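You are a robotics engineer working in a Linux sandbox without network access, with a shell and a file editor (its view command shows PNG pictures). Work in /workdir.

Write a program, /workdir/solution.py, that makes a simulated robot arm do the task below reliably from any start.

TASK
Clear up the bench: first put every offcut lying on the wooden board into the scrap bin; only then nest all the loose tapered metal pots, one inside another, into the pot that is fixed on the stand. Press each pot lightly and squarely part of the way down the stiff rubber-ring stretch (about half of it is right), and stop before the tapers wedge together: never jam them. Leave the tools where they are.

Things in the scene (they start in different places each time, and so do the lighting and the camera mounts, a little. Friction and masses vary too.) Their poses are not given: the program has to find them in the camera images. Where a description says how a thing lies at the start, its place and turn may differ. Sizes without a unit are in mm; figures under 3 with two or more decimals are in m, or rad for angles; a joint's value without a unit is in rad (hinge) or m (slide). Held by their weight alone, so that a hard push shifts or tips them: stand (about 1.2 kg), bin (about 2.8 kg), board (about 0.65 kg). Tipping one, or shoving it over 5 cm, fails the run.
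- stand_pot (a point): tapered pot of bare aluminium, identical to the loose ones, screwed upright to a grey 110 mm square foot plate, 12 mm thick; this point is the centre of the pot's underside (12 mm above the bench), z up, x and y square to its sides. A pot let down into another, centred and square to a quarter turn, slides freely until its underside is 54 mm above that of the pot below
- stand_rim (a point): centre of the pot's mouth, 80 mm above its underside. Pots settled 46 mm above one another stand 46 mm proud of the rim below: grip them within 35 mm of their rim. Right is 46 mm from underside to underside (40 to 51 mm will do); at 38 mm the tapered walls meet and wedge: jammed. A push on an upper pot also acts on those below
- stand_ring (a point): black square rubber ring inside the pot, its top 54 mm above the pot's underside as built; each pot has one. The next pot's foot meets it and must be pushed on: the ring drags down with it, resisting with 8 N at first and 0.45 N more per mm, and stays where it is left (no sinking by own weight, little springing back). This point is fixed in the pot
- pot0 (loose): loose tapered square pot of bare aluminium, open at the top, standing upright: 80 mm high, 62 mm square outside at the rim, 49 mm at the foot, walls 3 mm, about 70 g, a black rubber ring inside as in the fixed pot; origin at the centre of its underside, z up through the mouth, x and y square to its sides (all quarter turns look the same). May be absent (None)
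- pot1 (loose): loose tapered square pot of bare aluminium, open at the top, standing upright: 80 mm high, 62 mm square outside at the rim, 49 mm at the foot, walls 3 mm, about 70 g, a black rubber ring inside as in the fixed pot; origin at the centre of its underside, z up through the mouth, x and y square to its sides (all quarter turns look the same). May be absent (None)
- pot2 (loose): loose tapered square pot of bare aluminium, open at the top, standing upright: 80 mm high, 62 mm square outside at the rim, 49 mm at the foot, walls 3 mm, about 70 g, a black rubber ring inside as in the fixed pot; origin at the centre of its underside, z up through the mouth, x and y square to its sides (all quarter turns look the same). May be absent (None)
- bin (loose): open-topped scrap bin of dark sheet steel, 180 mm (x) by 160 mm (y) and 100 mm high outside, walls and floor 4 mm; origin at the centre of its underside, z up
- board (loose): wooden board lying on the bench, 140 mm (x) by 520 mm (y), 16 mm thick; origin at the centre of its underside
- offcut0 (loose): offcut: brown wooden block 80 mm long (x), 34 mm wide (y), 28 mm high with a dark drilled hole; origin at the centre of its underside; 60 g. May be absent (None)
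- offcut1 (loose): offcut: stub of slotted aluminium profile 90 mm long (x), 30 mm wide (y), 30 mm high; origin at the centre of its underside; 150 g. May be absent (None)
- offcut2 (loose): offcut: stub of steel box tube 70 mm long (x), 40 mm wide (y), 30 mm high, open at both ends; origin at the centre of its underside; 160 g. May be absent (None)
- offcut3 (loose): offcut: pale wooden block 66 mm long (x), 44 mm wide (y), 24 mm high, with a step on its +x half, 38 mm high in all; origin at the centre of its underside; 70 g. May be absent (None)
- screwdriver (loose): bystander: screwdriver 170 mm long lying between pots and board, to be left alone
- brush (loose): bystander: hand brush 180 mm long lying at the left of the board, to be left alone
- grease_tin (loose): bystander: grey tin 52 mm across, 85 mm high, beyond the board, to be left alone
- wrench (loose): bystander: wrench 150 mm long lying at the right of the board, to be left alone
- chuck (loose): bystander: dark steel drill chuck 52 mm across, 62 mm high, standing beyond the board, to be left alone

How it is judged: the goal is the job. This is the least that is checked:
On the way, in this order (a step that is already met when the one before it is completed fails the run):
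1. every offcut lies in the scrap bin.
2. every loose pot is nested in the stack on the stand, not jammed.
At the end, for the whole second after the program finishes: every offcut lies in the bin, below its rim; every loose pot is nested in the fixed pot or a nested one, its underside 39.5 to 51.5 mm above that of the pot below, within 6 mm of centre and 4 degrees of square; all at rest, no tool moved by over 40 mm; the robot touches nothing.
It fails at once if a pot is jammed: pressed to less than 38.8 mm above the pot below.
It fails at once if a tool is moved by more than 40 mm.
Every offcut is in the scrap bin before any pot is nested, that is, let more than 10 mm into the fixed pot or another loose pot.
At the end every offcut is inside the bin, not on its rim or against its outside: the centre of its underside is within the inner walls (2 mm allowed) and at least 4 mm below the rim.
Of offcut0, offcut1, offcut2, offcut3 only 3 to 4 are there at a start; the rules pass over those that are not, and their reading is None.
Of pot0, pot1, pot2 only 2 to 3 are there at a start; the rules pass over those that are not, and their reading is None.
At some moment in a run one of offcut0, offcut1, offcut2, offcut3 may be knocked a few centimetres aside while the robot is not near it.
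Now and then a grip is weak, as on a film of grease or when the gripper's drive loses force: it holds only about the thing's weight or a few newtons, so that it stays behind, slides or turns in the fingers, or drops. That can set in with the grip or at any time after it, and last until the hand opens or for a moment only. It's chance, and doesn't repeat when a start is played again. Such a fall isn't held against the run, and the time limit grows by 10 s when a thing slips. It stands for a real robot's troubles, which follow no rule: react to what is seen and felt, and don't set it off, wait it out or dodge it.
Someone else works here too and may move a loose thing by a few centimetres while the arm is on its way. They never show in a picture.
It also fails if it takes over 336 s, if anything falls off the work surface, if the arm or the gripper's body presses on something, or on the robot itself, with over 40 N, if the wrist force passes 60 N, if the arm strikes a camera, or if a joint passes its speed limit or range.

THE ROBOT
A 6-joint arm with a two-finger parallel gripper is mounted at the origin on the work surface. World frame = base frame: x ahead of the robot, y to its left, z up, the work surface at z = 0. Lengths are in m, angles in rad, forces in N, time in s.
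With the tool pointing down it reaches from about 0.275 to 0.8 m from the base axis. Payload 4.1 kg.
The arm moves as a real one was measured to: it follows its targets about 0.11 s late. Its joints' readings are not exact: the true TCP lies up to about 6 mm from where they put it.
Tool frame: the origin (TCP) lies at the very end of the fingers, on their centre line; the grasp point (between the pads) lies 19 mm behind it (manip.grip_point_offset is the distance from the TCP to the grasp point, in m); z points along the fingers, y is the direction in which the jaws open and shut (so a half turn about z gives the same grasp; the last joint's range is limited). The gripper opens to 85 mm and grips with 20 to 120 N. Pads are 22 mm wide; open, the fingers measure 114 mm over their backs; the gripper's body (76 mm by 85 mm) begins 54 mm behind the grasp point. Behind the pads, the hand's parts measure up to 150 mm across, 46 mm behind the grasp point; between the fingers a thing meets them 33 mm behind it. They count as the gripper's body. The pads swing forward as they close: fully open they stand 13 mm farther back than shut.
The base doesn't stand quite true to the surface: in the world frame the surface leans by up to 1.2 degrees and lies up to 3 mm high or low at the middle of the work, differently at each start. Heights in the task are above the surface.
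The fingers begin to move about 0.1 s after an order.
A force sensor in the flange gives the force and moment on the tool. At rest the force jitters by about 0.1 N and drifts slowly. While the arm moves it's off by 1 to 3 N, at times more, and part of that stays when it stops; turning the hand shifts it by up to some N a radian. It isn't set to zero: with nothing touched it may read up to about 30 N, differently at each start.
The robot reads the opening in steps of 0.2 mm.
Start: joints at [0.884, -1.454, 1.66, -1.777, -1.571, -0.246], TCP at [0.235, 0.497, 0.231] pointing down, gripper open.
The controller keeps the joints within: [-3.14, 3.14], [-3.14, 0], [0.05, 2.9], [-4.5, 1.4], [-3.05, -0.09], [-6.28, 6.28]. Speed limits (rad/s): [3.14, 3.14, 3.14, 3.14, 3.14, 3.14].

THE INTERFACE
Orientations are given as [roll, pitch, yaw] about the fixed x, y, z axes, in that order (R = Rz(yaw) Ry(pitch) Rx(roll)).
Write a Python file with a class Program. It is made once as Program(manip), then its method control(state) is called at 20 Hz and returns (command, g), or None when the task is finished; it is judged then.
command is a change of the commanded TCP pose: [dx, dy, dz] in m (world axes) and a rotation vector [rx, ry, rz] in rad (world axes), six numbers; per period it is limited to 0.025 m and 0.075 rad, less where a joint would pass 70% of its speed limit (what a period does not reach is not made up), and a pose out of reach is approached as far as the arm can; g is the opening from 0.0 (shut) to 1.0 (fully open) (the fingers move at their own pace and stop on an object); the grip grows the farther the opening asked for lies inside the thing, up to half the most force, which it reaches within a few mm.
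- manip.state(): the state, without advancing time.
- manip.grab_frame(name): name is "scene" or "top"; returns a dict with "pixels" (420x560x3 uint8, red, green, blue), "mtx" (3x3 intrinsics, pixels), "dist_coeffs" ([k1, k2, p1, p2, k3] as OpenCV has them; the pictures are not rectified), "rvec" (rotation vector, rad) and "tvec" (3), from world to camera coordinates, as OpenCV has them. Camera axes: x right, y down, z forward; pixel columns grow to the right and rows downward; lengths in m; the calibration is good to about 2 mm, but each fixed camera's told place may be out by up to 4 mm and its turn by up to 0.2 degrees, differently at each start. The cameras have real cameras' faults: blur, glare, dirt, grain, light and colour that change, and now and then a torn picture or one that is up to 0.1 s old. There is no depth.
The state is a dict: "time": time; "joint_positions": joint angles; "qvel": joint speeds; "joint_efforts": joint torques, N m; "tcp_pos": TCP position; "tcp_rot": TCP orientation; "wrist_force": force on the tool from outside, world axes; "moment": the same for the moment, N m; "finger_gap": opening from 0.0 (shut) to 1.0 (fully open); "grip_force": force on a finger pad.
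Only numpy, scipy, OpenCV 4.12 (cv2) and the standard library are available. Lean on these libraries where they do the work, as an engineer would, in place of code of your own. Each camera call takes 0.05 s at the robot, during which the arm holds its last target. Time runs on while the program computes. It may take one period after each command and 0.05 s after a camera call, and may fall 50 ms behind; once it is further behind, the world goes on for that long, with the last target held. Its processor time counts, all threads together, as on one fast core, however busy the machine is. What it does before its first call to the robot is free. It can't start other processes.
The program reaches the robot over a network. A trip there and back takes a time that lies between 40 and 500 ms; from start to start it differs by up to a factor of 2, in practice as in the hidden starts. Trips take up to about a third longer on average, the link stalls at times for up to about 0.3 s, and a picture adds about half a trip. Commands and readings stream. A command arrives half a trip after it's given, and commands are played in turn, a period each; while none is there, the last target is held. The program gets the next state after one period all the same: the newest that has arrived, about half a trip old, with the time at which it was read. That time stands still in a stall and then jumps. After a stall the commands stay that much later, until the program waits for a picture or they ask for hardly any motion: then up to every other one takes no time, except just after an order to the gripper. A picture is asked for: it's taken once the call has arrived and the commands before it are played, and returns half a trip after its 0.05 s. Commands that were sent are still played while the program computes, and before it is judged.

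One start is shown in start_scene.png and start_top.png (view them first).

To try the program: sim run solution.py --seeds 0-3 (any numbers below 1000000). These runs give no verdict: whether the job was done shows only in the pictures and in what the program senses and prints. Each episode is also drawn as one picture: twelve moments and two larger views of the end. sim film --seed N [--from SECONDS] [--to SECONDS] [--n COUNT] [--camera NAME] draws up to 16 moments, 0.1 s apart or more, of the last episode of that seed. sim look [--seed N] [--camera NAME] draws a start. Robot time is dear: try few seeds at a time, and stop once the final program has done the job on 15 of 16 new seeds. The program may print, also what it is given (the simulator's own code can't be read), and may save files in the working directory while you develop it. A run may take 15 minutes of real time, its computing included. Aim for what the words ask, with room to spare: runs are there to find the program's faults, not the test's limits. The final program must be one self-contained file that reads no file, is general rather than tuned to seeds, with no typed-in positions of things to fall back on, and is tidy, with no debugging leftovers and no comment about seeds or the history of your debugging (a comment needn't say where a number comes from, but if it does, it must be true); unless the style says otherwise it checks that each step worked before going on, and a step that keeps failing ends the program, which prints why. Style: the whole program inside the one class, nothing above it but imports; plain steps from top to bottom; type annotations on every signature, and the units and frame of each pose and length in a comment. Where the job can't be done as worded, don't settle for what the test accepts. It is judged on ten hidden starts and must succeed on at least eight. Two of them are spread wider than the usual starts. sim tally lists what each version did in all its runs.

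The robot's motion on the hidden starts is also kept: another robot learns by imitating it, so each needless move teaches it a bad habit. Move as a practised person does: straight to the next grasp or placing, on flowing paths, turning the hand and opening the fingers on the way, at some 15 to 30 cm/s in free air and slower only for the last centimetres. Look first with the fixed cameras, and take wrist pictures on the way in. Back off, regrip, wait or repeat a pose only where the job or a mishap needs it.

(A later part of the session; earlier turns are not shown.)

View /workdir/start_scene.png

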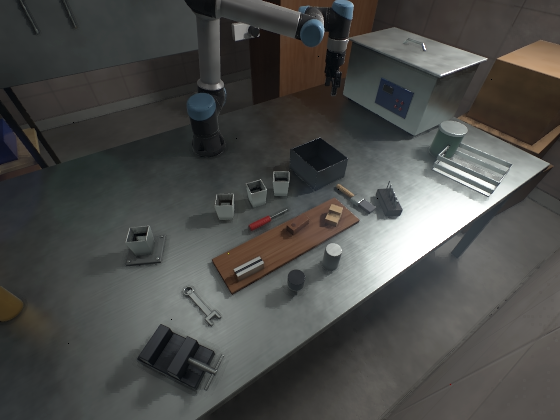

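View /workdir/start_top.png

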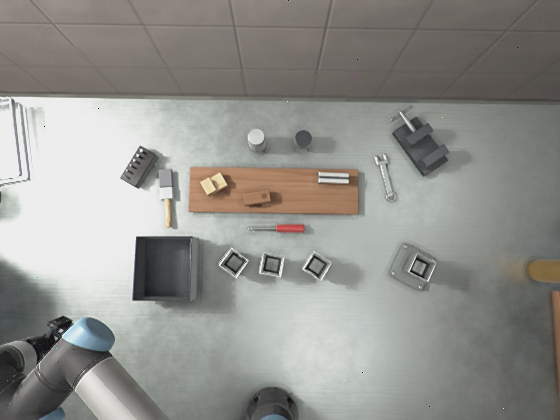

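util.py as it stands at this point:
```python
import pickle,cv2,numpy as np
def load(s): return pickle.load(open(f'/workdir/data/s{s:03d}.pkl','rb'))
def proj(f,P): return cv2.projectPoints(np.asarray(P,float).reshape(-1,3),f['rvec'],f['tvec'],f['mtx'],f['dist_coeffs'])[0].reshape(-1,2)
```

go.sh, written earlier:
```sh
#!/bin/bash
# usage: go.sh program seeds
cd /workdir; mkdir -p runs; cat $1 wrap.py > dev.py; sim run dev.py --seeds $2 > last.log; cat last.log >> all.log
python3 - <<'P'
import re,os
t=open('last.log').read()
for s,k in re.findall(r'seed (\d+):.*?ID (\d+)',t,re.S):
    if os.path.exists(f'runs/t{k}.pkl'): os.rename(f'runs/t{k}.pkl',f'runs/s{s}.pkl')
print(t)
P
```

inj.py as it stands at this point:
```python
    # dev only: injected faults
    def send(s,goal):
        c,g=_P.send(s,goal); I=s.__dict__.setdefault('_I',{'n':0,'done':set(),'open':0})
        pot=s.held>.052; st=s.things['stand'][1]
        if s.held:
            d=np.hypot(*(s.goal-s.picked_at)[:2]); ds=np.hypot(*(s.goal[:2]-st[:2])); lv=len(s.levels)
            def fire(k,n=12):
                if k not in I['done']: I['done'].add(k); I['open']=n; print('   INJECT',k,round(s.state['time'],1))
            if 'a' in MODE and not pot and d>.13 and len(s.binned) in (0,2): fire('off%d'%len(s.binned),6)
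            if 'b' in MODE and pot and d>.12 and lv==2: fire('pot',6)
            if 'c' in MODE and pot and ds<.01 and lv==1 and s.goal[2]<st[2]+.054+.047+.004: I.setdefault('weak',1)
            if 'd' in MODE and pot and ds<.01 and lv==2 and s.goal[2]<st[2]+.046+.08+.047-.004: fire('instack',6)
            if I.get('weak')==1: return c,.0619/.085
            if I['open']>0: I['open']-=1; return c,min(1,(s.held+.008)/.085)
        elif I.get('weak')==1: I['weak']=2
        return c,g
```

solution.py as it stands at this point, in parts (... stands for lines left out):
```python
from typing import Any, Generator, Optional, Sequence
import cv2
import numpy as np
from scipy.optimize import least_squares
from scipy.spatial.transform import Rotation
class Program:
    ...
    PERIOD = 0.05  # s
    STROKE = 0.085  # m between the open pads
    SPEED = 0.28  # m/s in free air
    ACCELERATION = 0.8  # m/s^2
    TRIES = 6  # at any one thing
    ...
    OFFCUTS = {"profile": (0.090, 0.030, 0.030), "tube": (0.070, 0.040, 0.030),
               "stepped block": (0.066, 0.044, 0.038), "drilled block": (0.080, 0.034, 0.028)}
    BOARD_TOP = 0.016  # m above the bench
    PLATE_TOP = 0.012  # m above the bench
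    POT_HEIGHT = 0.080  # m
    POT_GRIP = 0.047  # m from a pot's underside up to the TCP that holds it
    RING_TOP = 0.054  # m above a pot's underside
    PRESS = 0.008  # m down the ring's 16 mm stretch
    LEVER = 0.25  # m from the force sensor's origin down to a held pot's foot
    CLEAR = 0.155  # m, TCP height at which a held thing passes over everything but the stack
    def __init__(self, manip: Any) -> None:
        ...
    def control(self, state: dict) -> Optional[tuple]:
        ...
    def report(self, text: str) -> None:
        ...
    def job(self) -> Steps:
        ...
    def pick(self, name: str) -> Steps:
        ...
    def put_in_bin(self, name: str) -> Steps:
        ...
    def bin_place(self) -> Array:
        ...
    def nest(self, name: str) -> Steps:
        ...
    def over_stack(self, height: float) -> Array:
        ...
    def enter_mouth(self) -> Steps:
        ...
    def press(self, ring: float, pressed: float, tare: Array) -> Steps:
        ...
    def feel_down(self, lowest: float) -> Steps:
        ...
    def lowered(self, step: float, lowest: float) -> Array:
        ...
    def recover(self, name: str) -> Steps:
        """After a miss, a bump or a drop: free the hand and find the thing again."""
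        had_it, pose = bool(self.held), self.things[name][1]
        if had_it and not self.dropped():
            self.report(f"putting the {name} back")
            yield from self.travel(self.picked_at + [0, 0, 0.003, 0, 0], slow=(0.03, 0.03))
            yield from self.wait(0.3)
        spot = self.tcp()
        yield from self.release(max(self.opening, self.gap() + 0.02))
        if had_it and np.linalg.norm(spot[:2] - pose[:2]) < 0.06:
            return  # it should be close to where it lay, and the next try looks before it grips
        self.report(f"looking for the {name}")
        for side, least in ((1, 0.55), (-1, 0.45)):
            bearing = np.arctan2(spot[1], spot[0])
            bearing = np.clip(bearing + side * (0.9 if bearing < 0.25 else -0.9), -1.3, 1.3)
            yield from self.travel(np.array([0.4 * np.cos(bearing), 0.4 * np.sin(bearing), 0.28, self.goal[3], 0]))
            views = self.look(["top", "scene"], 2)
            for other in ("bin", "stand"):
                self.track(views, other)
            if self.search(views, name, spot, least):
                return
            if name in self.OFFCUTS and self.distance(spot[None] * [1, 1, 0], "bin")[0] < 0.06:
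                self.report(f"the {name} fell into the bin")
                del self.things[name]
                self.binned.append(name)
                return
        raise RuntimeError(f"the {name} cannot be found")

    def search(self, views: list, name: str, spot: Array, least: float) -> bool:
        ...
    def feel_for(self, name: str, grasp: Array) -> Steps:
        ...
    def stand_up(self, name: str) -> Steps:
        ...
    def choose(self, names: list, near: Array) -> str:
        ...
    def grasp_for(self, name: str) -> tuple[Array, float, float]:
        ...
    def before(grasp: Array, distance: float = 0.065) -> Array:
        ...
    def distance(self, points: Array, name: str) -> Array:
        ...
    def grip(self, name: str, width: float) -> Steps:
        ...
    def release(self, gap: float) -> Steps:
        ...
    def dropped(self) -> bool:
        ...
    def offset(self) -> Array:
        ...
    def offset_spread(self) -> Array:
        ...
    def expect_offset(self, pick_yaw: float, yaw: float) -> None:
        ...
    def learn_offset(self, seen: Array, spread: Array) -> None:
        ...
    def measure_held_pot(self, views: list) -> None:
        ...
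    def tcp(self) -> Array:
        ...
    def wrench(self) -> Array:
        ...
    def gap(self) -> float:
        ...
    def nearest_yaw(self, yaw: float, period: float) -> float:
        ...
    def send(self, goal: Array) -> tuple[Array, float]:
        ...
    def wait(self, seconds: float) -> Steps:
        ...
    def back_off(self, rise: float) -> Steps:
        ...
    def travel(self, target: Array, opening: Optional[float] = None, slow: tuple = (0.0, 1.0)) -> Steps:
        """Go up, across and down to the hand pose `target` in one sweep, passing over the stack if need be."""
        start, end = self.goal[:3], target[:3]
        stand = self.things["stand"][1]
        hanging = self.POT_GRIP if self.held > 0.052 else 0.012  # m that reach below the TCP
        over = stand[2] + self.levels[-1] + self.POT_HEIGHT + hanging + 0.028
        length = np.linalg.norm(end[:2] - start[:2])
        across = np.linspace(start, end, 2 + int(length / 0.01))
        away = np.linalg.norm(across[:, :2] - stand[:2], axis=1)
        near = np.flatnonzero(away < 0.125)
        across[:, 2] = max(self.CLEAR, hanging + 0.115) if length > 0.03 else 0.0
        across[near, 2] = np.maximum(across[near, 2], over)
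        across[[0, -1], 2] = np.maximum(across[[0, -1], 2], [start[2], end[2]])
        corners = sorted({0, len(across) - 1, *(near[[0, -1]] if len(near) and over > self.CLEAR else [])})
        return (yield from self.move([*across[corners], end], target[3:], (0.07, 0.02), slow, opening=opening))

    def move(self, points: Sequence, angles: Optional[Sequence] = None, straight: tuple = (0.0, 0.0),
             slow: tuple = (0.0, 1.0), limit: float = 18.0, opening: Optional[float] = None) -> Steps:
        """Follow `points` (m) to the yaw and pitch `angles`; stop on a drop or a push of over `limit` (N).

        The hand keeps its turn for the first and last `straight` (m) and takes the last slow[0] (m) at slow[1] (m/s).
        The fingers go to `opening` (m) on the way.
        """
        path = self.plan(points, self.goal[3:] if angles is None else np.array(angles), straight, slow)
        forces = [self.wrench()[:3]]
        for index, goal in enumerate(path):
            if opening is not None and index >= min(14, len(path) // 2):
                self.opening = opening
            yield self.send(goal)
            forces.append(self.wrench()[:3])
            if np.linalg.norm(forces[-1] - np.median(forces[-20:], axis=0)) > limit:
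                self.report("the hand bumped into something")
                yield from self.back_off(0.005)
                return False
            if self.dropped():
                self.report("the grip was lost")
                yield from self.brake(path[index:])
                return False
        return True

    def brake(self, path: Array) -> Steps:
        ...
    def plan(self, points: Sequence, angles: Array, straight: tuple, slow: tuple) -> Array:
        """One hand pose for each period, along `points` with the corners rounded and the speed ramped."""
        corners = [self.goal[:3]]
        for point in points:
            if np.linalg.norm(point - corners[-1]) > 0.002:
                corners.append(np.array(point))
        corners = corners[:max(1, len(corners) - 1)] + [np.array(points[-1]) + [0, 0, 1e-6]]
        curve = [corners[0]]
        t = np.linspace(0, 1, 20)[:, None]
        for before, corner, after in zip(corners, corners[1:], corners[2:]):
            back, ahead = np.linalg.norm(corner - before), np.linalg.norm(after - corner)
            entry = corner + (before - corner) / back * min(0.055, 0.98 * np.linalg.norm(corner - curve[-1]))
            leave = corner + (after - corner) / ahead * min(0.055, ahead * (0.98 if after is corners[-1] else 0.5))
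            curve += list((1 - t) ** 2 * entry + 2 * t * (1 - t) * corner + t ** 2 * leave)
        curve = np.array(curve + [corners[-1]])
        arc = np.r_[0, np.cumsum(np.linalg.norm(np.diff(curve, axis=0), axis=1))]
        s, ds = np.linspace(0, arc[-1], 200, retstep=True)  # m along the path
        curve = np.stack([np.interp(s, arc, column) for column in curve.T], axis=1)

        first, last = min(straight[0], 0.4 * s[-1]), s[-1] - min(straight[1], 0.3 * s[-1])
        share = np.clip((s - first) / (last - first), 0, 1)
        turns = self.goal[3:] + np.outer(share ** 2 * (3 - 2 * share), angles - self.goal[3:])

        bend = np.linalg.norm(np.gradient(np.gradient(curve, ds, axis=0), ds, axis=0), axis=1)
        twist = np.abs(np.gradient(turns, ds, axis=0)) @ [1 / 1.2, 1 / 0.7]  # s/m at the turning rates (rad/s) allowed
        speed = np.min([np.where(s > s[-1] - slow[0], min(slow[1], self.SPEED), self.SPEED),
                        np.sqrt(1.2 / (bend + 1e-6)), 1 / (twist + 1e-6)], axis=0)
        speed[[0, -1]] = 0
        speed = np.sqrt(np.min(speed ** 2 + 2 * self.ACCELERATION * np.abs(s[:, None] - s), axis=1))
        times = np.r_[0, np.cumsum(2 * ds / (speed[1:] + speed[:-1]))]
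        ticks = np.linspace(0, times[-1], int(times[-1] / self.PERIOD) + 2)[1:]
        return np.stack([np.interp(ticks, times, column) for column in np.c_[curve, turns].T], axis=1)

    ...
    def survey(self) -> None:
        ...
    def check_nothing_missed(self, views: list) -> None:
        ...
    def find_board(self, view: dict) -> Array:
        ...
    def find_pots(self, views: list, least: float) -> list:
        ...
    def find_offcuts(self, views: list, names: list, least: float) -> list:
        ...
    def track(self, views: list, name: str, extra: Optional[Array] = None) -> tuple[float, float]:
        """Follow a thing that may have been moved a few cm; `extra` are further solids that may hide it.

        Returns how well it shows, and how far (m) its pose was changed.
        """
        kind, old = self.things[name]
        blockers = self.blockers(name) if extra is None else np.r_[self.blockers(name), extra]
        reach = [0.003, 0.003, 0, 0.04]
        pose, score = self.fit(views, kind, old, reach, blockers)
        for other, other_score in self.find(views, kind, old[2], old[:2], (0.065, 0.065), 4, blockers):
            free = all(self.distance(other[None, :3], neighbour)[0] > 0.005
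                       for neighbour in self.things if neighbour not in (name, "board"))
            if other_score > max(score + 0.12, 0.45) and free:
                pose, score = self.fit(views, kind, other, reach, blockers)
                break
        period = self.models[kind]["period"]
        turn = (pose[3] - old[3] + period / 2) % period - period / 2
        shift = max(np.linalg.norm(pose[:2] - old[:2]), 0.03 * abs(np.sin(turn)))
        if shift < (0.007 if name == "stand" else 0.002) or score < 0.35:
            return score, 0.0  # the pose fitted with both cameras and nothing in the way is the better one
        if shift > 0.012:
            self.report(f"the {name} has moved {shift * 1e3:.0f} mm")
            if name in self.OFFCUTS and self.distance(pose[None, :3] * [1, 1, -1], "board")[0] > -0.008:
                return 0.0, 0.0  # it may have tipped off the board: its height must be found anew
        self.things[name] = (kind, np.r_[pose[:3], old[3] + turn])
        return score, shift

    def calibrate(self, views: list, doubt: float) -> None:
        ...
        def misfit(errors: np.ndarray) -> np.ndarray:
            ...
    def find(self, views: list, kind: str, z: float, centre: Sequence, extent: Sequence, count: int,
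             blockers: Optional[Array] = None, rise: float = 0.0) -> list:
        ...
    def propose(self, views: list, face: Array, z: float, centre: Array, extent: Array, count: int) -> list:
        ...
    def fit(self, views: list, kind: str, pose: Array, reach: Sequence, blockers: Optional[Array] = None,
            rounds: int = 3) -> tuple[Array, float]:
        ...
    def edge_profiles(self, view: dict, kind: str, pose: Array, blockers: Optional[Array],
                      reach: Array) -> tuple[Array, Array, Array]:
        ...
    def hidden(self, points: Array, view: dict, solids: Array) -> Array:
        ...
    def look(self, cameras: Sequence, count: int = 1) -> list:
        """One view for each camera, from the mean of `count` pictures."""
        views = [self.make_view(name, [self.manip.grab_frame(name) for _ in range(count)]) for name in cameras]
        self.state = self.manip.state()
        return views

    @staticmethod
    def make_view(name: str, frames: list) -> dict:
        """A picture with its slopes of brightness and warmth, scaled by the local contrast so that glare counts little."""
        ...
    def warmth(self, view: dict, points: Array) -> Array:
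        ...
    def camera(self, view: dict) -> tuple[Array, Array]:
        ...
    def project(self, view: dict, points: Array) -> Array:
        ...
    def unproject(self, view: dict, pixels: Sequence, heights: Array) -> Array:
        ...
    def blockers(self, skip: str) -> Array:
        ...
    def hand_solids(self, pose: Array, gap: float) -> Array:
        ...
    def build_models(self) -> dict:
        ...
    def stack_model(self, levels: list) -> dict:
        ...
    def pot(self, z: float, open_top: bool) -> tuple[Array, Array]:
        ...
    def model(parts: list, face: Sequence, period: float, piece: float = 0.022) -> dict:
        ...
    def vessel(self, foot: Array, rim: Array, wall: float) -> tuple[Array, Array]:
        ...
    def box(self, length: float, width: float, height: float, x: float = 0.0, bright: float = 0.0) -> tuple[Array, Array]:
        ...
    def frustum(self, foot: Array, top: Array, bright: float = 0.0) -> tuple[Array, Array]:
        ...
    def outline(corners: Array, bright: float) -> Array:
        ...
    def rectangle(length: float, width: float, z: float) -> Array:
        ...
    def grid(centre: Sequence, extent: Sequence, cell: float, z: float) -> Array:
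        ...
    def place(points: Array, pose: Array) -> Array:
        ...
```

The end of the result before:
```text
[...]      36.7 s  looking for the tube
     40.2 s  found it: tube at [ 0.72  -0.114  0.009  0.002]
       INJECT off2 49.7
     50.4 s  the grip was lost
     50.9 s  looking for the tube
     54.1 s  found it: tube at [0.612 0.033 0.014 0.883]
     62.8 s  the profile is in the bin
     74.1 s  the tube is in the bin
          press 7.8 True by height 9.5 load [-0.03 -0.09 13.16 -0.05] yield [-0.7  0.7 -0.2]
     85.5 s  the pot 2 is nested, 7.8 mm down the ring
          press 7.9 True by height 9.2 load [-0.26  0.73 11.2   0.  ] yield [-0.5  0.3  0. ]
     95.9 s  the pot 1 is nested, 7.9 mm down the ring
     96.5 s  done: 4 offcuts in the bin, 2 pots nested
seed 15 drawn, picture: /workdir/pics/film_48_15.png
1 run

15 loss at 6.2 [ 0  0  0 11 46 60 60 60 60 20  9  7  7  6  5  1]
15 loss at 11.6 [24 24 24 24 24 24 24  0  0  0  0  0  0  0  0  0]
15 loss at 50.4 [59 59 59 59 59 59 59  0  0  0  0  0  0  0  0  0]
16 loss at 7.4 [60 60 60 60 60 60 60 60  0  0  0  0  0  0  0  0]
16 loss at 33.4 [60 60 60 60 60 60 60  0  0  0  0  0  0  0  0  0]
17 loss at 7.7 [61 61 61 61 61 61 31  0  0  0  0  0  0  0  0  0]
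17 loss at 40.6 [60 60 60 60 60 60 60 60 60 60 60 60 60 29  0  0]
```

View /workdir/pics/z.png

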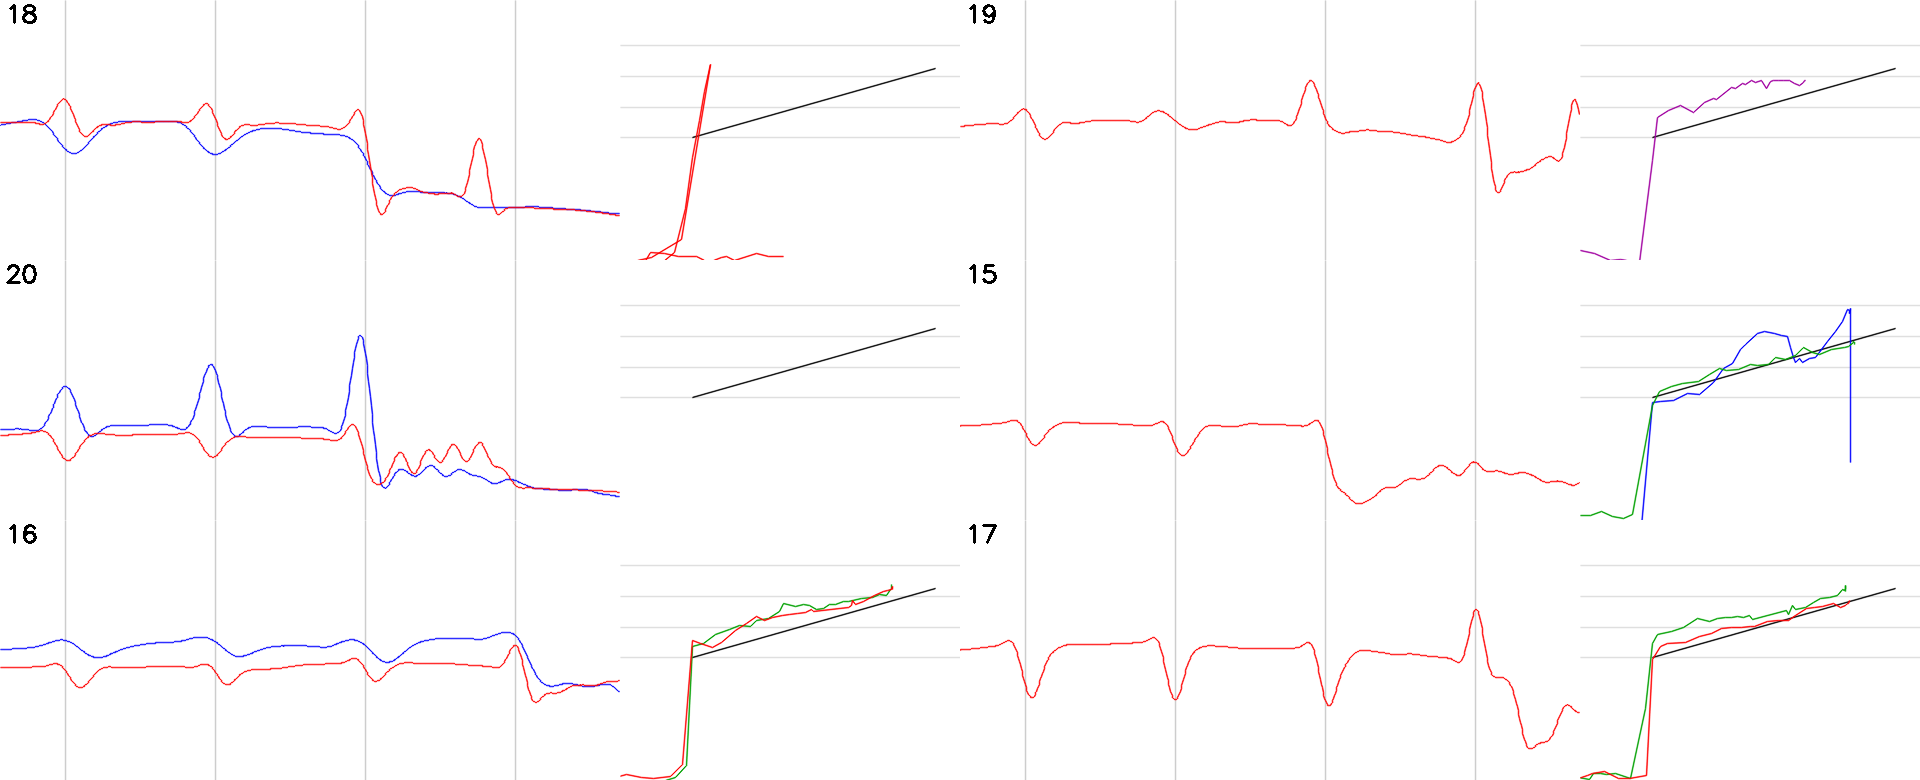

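```bash
cd /workdir; python3 - <<'E'
from util import *
import glob
E=[];torn=[];N=0
for fn in sorted(glob.glob('runs/s*.pkl')):
    fr,log,bench,fix=pickle.load(open(fn,'rb')); ref={}
    for k,(n,f,st,goal,T) in enumerate(fr):
        if k>1 and n=='scene' and len(goal)==5:
            E.append([np.linalg.norm((st['tcp_pos']-bench[:3,3])@bench[:3,:3]-goal[:3])*1e3,abs((st['tcp_rot'][2]-goal[3]+np.pi)%(2*np.pi)-np.pi),np.abs(st['qvel']).max()])
        g=cv2.Sobel(cv2.GaussianBlur(f['pixels'].mean(2).astype('f4'),(0,0),1),-1,1,0)[:,370:550]
        if n in ref:
            N+=1; sh=[]
            for r in range(100,240,20):
                c=cv2.matchTemplate(g[r:r+20],ref[n][r:r+20,25:-25],cv2.TM_CCOEFF_NORMED)[0]
                sh.append(int(c.argmax())-25 if c.max()>.85 else 0)
            if np.count_nonzero(sh): torn.append((fn,k,n,sh))
        else: ref[n]=g
print(np.percentile(E,[50,90,99,100],axis=0).round(3)); print(N,torn)
fr,log,bench,fix=pickle.load(open('runs/s13.pkl','rb'))
fr,log,bench,fix=pickle.load(open('runs/s19.pkl','rb'))
T=np.array([l[0]['time'] for l in log]);P=np.array([l[0]['tcp_pos'] for l in log]);m=np.r_[True,np.diff(T)>0];T,P=T[m],P[m]
t=np.arange(0,T[-1],.1);P=np.stack([np.interp(t,T,c) for c in P.T],1);v=np.linalg.norm(np.gradient(P,.1,axis=0),axis=1)
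im=np.full((800,1800,3),255,np.uint8)
cv2.polylines(im,[np.c_[t*24,300-v*900].astype(np.int32)],False,(255,0,0));cv2.polylines(im,[np.c_[t*24,300-P[:,2]*900].astype(np.int32)],False,(0,0,255))
cv2.polylines(im,[np.c_[900+P[:,1]*1500,790-P[:,2]*1500].astype(np.int32)],False,(0,0,0))
cv2.imwrite('pics/z.png',im)
E
```

View /workdir/pics/z.png

```text
[[6.060e-01 0.000e+00 3.700e-02]
 [1.204e+00 0.000e+00 6.600e-02]
 [1.653e+00 1.000e-03 8.900e-02]
 [1.912e+00 1.700e-02 1.010e-01]]
457 []
```

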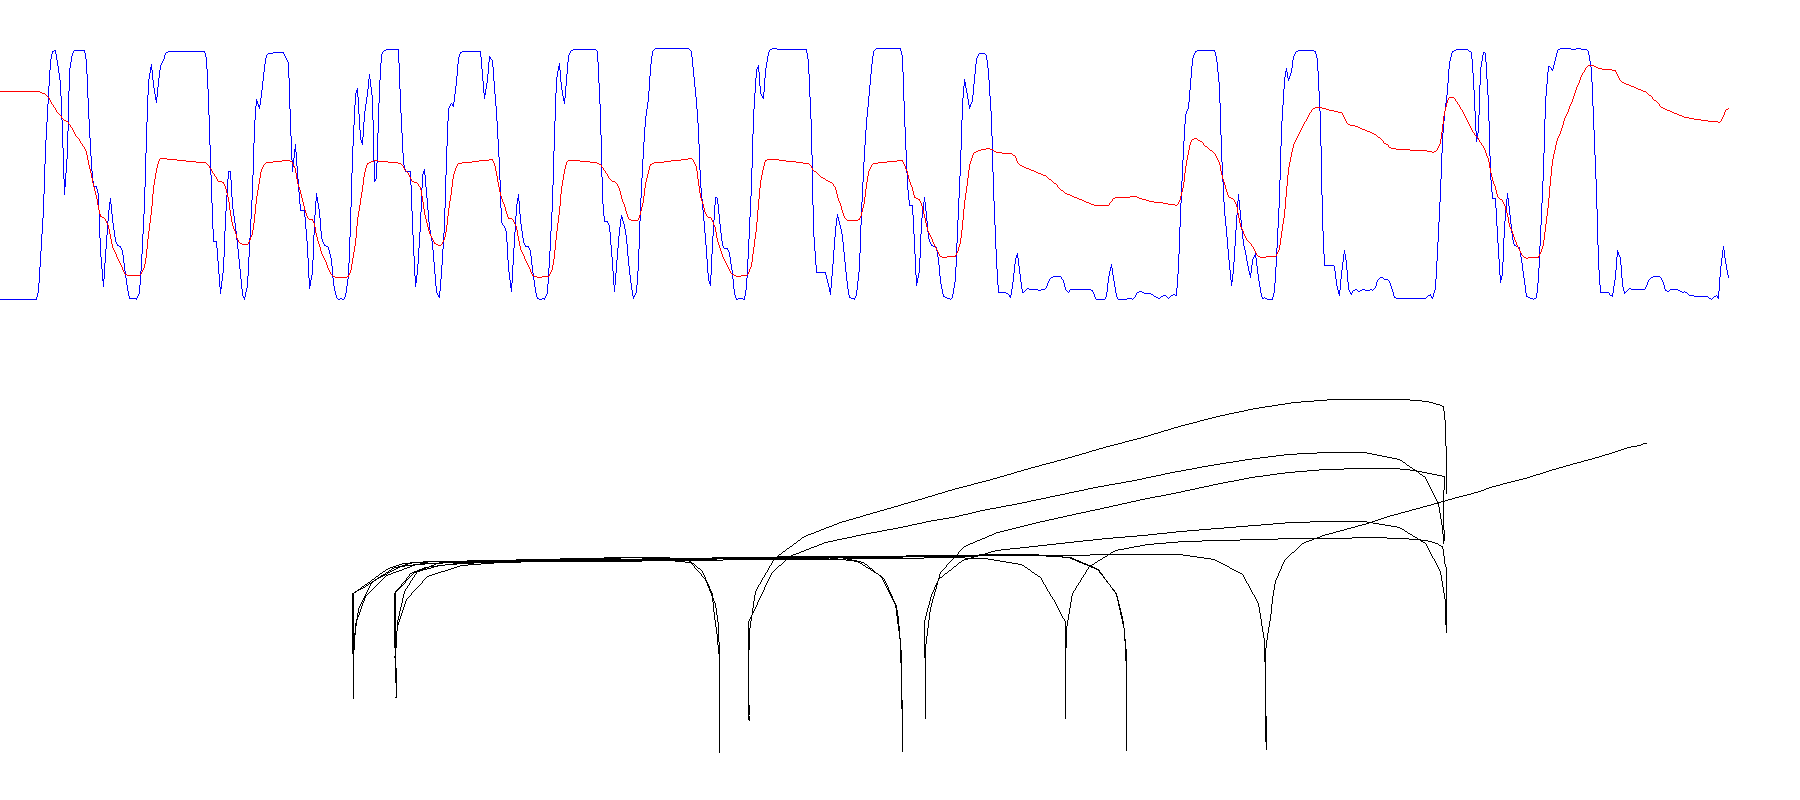

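```bash
cd /workdir; python3 - <<'E'
s=open('solution.py').read()
def rep(a,b):
    global s
    assert s.count(a)==1,(s.count(a),a); s=s.replace(a,b)
rep('''        self.report(f"looking for the {name}")
''','''        self.report(f"looking for the {name}")
        stand = self.things["stand"][1]
        if np.linalg.norm(spot[:2] - stand[:2]) < 0.06:  # a pot may now sit on the stack, between the fingers
            yield from self.move([np.r_[self.goal[:2], stand[2] + self.levels[-1] + 2 * self.POT_HEIGHT + 0.03]])
''')
rep('''        over = stand[2] + self.levels[-1] + self.POT_HEIGHT + hanging + 0.028
''','''        top = stand[2] + self.levels[-1] if self.held else max(stand[2] + self.levels[-1], self.highest_loose())
        over = top + self.POT_HEIGHT + hanging + 0.028  # m, TCP height that clears the stack
''')
rep('''    def move(self, points''','''    def highest_loose(self) -> float:
        """Height (m) of the highest underside of anything: that of a pot that has dropped onto the stack, if one has."""
        return max(pose[2] for _, pose in self.things.values())

    def move(self, points''')
rep("[1 / 1.2, 1 / 0.7]","[1 / 1.1, 1 / 0.7]")
rep("(0.065, 0.065), 4","(0.075, 0.075), 5")
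rep('''        self.state = self.manip.state()
        return views''','''        self.state = self.manip.state()
        pose = (np.array(self.state["tcp_pos"]), Rotation.from_euler("xyz", self.state["tcp_rot"]))  # world frame
        astray = np.linalg.norm(pose[0] - self.sent[0]) > 0.005 or (pose[1] * self.sent[1].inv()).magnitude() > 0.03
        if astray and np.abs(self.state["qvel"]).max() < 0.1:
            self.sent = pose  # the controller has cut a command short: count on from where the arm has stopped
        return views''')
open('solution.py','w').write(s)
i=open('inj.py').read()
i=i.replace("            if I.get('weak')==1:","""            if 'e' in MODE and pot and ds<.01 and lv==2 and s.goal[2]<st[2]+.046+.08+.047+.010: fire('instack',10)
            if 'f' in MODE and pot and lv==1 and d>.05 and 'sl' not in I: I['sl']=4; print('   INJECT slide')
            if I.get('sl',0)>0: I['sl']-=1; return c,.0621/.085
            if I.get('weak')==1:""")
open('inj.py','w').write(i)
E
(cat wrap0.py inj.py; echo "MODE='ef'") > wrap.py; ./go.sh solution.py 21-23; cp wrap0.py wrap.py; python3 pl.py 21 22 23
```

View /workdir/pics/z.png

```text
seed 21: ran (93.32 s, 3.4 s of it while the program computed)
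  peaks (forces smoothed over 0.04 s; joint_speed as a share of its limit): {'wrist_N': 26.46, 'joint_speed': 0.5}; upsets: ['offcut1 knocked at 41.8 s']
  printed:
    ID 04145108
      0.3 s  found board, bin, stand, pot 1, pot 2, tube, profile, stepped block
     10.3 s  the profile is in the bin
     17.7 s  the tube is in the bin
     26.5 s  the stepped block is in the bin
       INJECT slide
     32.3 s  the grip was lost
     32.7 s  looking for the pot 1
     36.1 s  found it: fallen pot at [5.200e-01 9.900e-02 1.000e-03 4.269e+00]
     50.2 s  the pot 1 stands again
          track pot 1 0.45 [ 4.7  4.7  0.  -2.8]
          KF prior [ 0.  0. -2.] seen [ 7.3 -5.1  3. ] sd [1.7 1.1 1.8] -> [ 5.6 -3.9  0. ] sd [1.5 1.  1.2]
     57.5 s  the foot touched the rim: shifting it
          KF prior [ 5.6 -3.9  0. ] seen [ 5.6 -3.9 -2.5] sd [1.e+03 1.e+03 8.e-01] -> [ 4.9 -3.6 -1.8] sd [1.4 1.  0.7]
     58.7 s  the foot touched the rim: shifting it
          KF prior [ 4.9 -3.6 -1.8] seen [ 4.9 -3.6 -2.3] sd [1.e+03 1.e+03 8.e-01] -> [ 4.8 -3.6 -2. ] sd [1.4 1.  0.5]
     59.8 s  the foot touched the rim: shifting it
          KF prior [ 4.8 -3.6 -2. ] seen [ 4.8 -3.6 -2.1] sd [1.e+03 1.e+03 8.e-01] -> [ 4.8 -3.6 -2. ] sd [1.4 1.  0.4]
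     61.0 s  the foot touched the rim: shifting it
          KF prior [ 4.8 -3.6 -2. ] seen [ 4.8 -3.6 -2.4] sd [1.e+03 1.e+03 8.e-01] -> [ 4.8 -3.6 -2.1] sd [1.4 1.  0.4]
     62.1 s  the foot touched the rim: shifting it
          KF prior [ 4.8 -3.6 -2.1] seen [ 4.8 -3.6 -2.5] sd [1.e+03 1.e+03 8.e-01] -> [ 4.8 -3.6 -2.2] sd [1.4 1.  0.3]
     63.4 s  the foot touched the rim: shifting it
          KF prior [ 4.8 -3.6 -2.2] seen [ 4.8 -3.6 -2.5] sd [1.e+03 1.e+03 8.e-01] -> [ 4.8 -3.6 -2.2] sd [1.4 1.  0.3]
          KF prior [ 4.8 -3.6 -2.2] seen [ 0.5  0.3 -1.8] sd [1. 1. 1.] -> [ 1.9 -1.6 -2.3] sd [0.8 0.7 0.3]
          press 7.6 True by height 8.1 load [-1.2  -2.12 13.99 -0.18] yield [-1.3 -1.6 -1.2]
     67.1 s  the pot 1 is nested, 7.6 mm down the ring
          track stand 0.41 [0. 0. 0. 0.]
          KF prior [ 1.5  0.3 -2.2] seen [ 8.8 -7.3  5.4] sd [1.7 1.2 1.7] -> [ 6.1 -5.8  3.6] sd [1.4 1.1 1.6]
       INJECT instack 74.5
     75.7 s  the foot touched the rim: shifting it
          KF prior [ 6.1 -5.8  3.6] seen [ 6.1 -5.8  0. ] sd [1.e+03 1.e+03 8.e-01] -> [ 5.1 -5.3  0.7] sd [1.3 1.  0.7]
     77.0 s  the foot touched the rim: shifting it
          KF prior [ 5.1 -5.3  0.7] seen [ 5.1 -5.3  1.4] sd [1.e+03 1.e+03 8.e-01] -> [ 5.2 -5.4  1. ] sd [1.3 1.  0.5]
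     78.3 s  the foot touched the rim: shifting it
          KF prior [ 5.2 -5.4  1. ] seen [ 5.2 -5.4  2.8] sd [1.e+03 1.e+03 8.e-01] -> [ 5.4 -5.5  1.6] sd [1.3 1.  0.4]
     79.5 s  the foot touched the rim: shifting it
          KF prior [ 5.4 -5.5  1.6] seen [ 5.4 -5.5  1.9] sd [1.e+03 1.e+03 8.e-01] -> [ 5.5 -5.5  1.6] sd [1.3 1.  0.4]
          press 2.2 False by height -21.0 load [-0.72 -0.28  5.46  0.01] yield [0.7 0.  0. ]
     81.4 s  the pot 2 gave way in the fingers after 2.2 mm: gripping it anew
     83.0 s  the fingers missed the pot 2
     83.3 s  looking for the pot 2
          track stand 0.22 [0. 0. 0. 0.]
          track stand 0.21 [0. 0. 0. 0.]
    Stopped: the pot 2 cannot be found
seed 22: ran (101.4 s, 4.06 s of it while the program computed)
  peaks (forces smoothed over 0.04 s; joint_speed as a share of its limit): {'wrist_N': 45.24, 'joint_speed': 0.55}
  printed:
    ID 02564594
      0.4 s  found board, bin, stand, pot 1, pot 2, pot 3, tube, profile, drilled block
      8.9 s  the drilled block is in the bin
          track tube 1.36 [ 0.1  2.6  0.  -0.7]
     17.2 s  the tube is in the bin
          track bin 1.01 [-1.3  2.   0.   0.2]
     27.1 s  the profile is in the bin
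       INJECT slide
     32.8 s  the grip was lost
     33.3 s  looking for the pot 2
     36.7 s  found it: fallen pot at [ 0.405 -0.145  0.     1.896]
     49.9 s  the pot 2 stands again
     54.2 s  the grip was lost
          track pot 2 0.67 [-4.4 -1.8  0.   1.9]
          KF prior [ 0.  0. -2.] seen [-8.  -3.2 -6.5] sd [1.8 1.  2. ] -> [-5.5 -2.6 -3.5] sd [1.4 0.9 1.3]
          KF prior [-5.5 -2.6 -3.5] seen [-4.8 -3.2 -2.1] sd [1. 1. 1.] -> [-4.9 -2.8 -2.6] sd [0.8 0.7 0.8]
          press 7.8 True by height 9.3 load [-1.84  0.62 13.74 -0.21] yield [-0.7  0.6 -0.4]
     63.5 s  the pot 2 is nested, 7.8 mm down the ring
          KF prior [-4.7 -1.9 -2.5] seen [-6.7 -1.7 -4.7] sd [1.6 1.  1.7] -> [-5.4 -1.7 -3.1] sd [1.1 0.8 1. ]
       INJECT instack 70.5
     71.9 s  the foot touched the rim: shifting it
          KF prior [-5.4 -1.7 -3.1] seen [-5.4 -1.7 -6.3] sd [1.e+03 1.e+03 8.e-01] -> [-6.  -1.8 -5. ] sd [1.  0.8 0.6]
     72.0 s  the grip was lost
     72.5 s  looking for the pot 3
          track stand 0.36 [0. 0. 0. 0.]
     75.9 s  found it: pot at [ 0.428 -0.328  0.104  0.194]
          KF prior [-5.5 -1.7 -3.9] seen [-3.1 -2.1  1.7] sd [1.6 1.  1.7] -> [-5.3 -2.1 -2.4] sd [1.  0.8 0.9]
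          press 4.1 False by height -16.4 load [-0.46  1.02  3.88 -0.  ] yield [ 0.4 -0.4  0. ]
     87.1 s  the pot 3 gave way in the fingers after 4.1 mm: gripping it anew
          press 4.4 False by height 3.5 load [-2.05  0.19  1.85  0.  ] yield [-0.  -0.6  0.1]
     89.5 s  the pot 3 gave way in the fingers after 4.4 mm: gripping it anew
     91.1 s  the fingers missed the pot 3
     91.4 s  looking for the pot 3
          track stand 0.29 [0. 0. 0. 0.]
          track stand 0.32 [0. 0. 0. 0.]
    Stopped: the pot 3 cannot be found
seed 23: ran (98.32 s, 3.68 s of it while the program computed)
  peaks (forces smoothed over 0.04 s; joint_speed as a share of its limit): {'wrist_N': 17.41, 'joint_speed': 0.5}; upsets: ['bin was moved 27 mm at 2.0 s', 'offcut3 knocked at 34.1 s']
  printed:
    ID 08247974
      0.5 s  found board, bin, stand, pot 1, pot 2, pot 3, profile, drilled block, stepped block
      9.1 s  the bin has moved 25 mm
          track bin 1.06 [18.3 17.5  0.   0.4]
     10.6 s  the drilled block is in the bin
          track bin 1.01 [ 2.4 -1.3  0.  -0.2]
     19.9 s  the profile is in the bin
     30.3 s  the stepped block is in the bin
       INJECT slide
     36.4 s  the grip was lost
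     36.9 s  looking for the pot 1
     40.8 s  found it: pot at [ 0.446 -0.216  0.     0.834]
          KF prior [ 0.  0. -2.] seen [-2.5  0.4 -3.9] sd [2.5 1.1 2.5] -> [-1.   0.3 -2.4] sd [1.5 1.  1.3]
          KF prior [-1.   0.3 -2.4] seen [-1.  -0.3  0.9] sd [1. 1. 1.] -> [-0.6 -0.  -0.4] sd [0.8 0.7 0.8]
          press 7.7 True by height 11.0 load [ 1.61 -0.6  12.63 -0.16] yield [-0.   0.7 -0.2]
     56.6 s  the pot 1 is nested, 7.7 mm down the ring
          track stand 0.52 [0. 0. 0. 0.]
          KF prior [-0.7 -0.1 -0.8] seen [-2.4 -0.7 -2.2] sd [1.5 1.  1.7] -> [-1.6 -0.6 -1.2] sd [1.2 0.9 1. ]
       INJECT instack 63.1
     64.3 s  the foot touched the rim: shifting it
          KF prior [-1.6 -0.6 -1.2] seen [-1.6 -0.6 -4.5] sd [1.e+03 1.e+03 8.e-01] -> [-2.4 -0.5 -3.2] sd [1.1 0.9 0.6]
     65.7 s  the foot touched the rim: shifting it
          KF prior [-2.4 -0.5 -3.2] seen [-2.4 -0.5 -2.9] sd [1.e+03 1.e+03 8.e-01] -> [-2.3 -0.5 -3.1] sd [1.1 0.9 0.5]
     67.0 s  the foot touched the rim: shifting it
          KF prior [-2.3 -0.5 -3.1] seen [-2.3 -0.5 -2.7] sd [1.e+03 1.e+03 8.e-01] -> [-2.3 -0.5 -3. ] sd [1.1 0.9 0.4]
     68.3 s  the foot touched the rim: shifting it
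          KF prior [-2.3 -0.5 -3. ] seen [-2.3 -0.5 -1.8] sd [1.e+03 1.e+03 8.e-01] -> [-2.2 -0.5 -2.8] sd [1.1 0.9 0.4]
     69.7 s  the foot touched the rim: shifting it
          KF prior [-2.2 -0.5 -2.8] seen [-2.2 -0.5 -1.5] sd [1.e+03 1.e+03 8.e-01] -> [-2.1 -0.5 -2.5] sd [1.1 0.9 0.3]
     71.1 s  the foot touched the rim: shifting it
          KF prior [-2.1 -0.5 -2.5] seen [-2.1 -0.5 -0.9] sd [1.e+03 1.e+03 8.e-01] -> [-2.  -0.5 -2.3] sd [1.1 0.9 0.3]
          press 7.0 True by height -15.9 load [ 0.76 -0.54  1.65  0.  ] yield [-0.6 -0.2  0. ]
     75.8 s  the pot 3 is nested, 7.0 mm down the ring
          track stand 0.34 [0. 0. 0. 0.]
          KF prior [-1.4  0.4 -1.7] seen [-0.2  0.6 -1.9] sd [1.6 1.  1.7] -> [-0.8  0.5 -1.9] sd [1.  0.9 0.8]
          press 5.4 False by height -12.4 load [-0.78  0.57  4.97 -0.01] yield [ 0.1 -0.4  0. ]
     85.9 s  the pot 2 gave way in the fingers after 5.4 mm: gripping it anew
     87.2 s  the fingers missed the pot 2
     87.5 s  looking for the pot 2
          track stand 0.23 [0. 0. 0. 0.]
          track stand 0.24 [0. 0. 0. 0.]
    Stopped: the pot 2 cannot be found
seed 21 drawn, picture: /workdir/pics/film_51_21.png
seed 22 drawn, picture: /workdir/pics/film_51_22.png
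seed 23 drawn, picture: /workdir/pics/film_51_23.png
3 run
```

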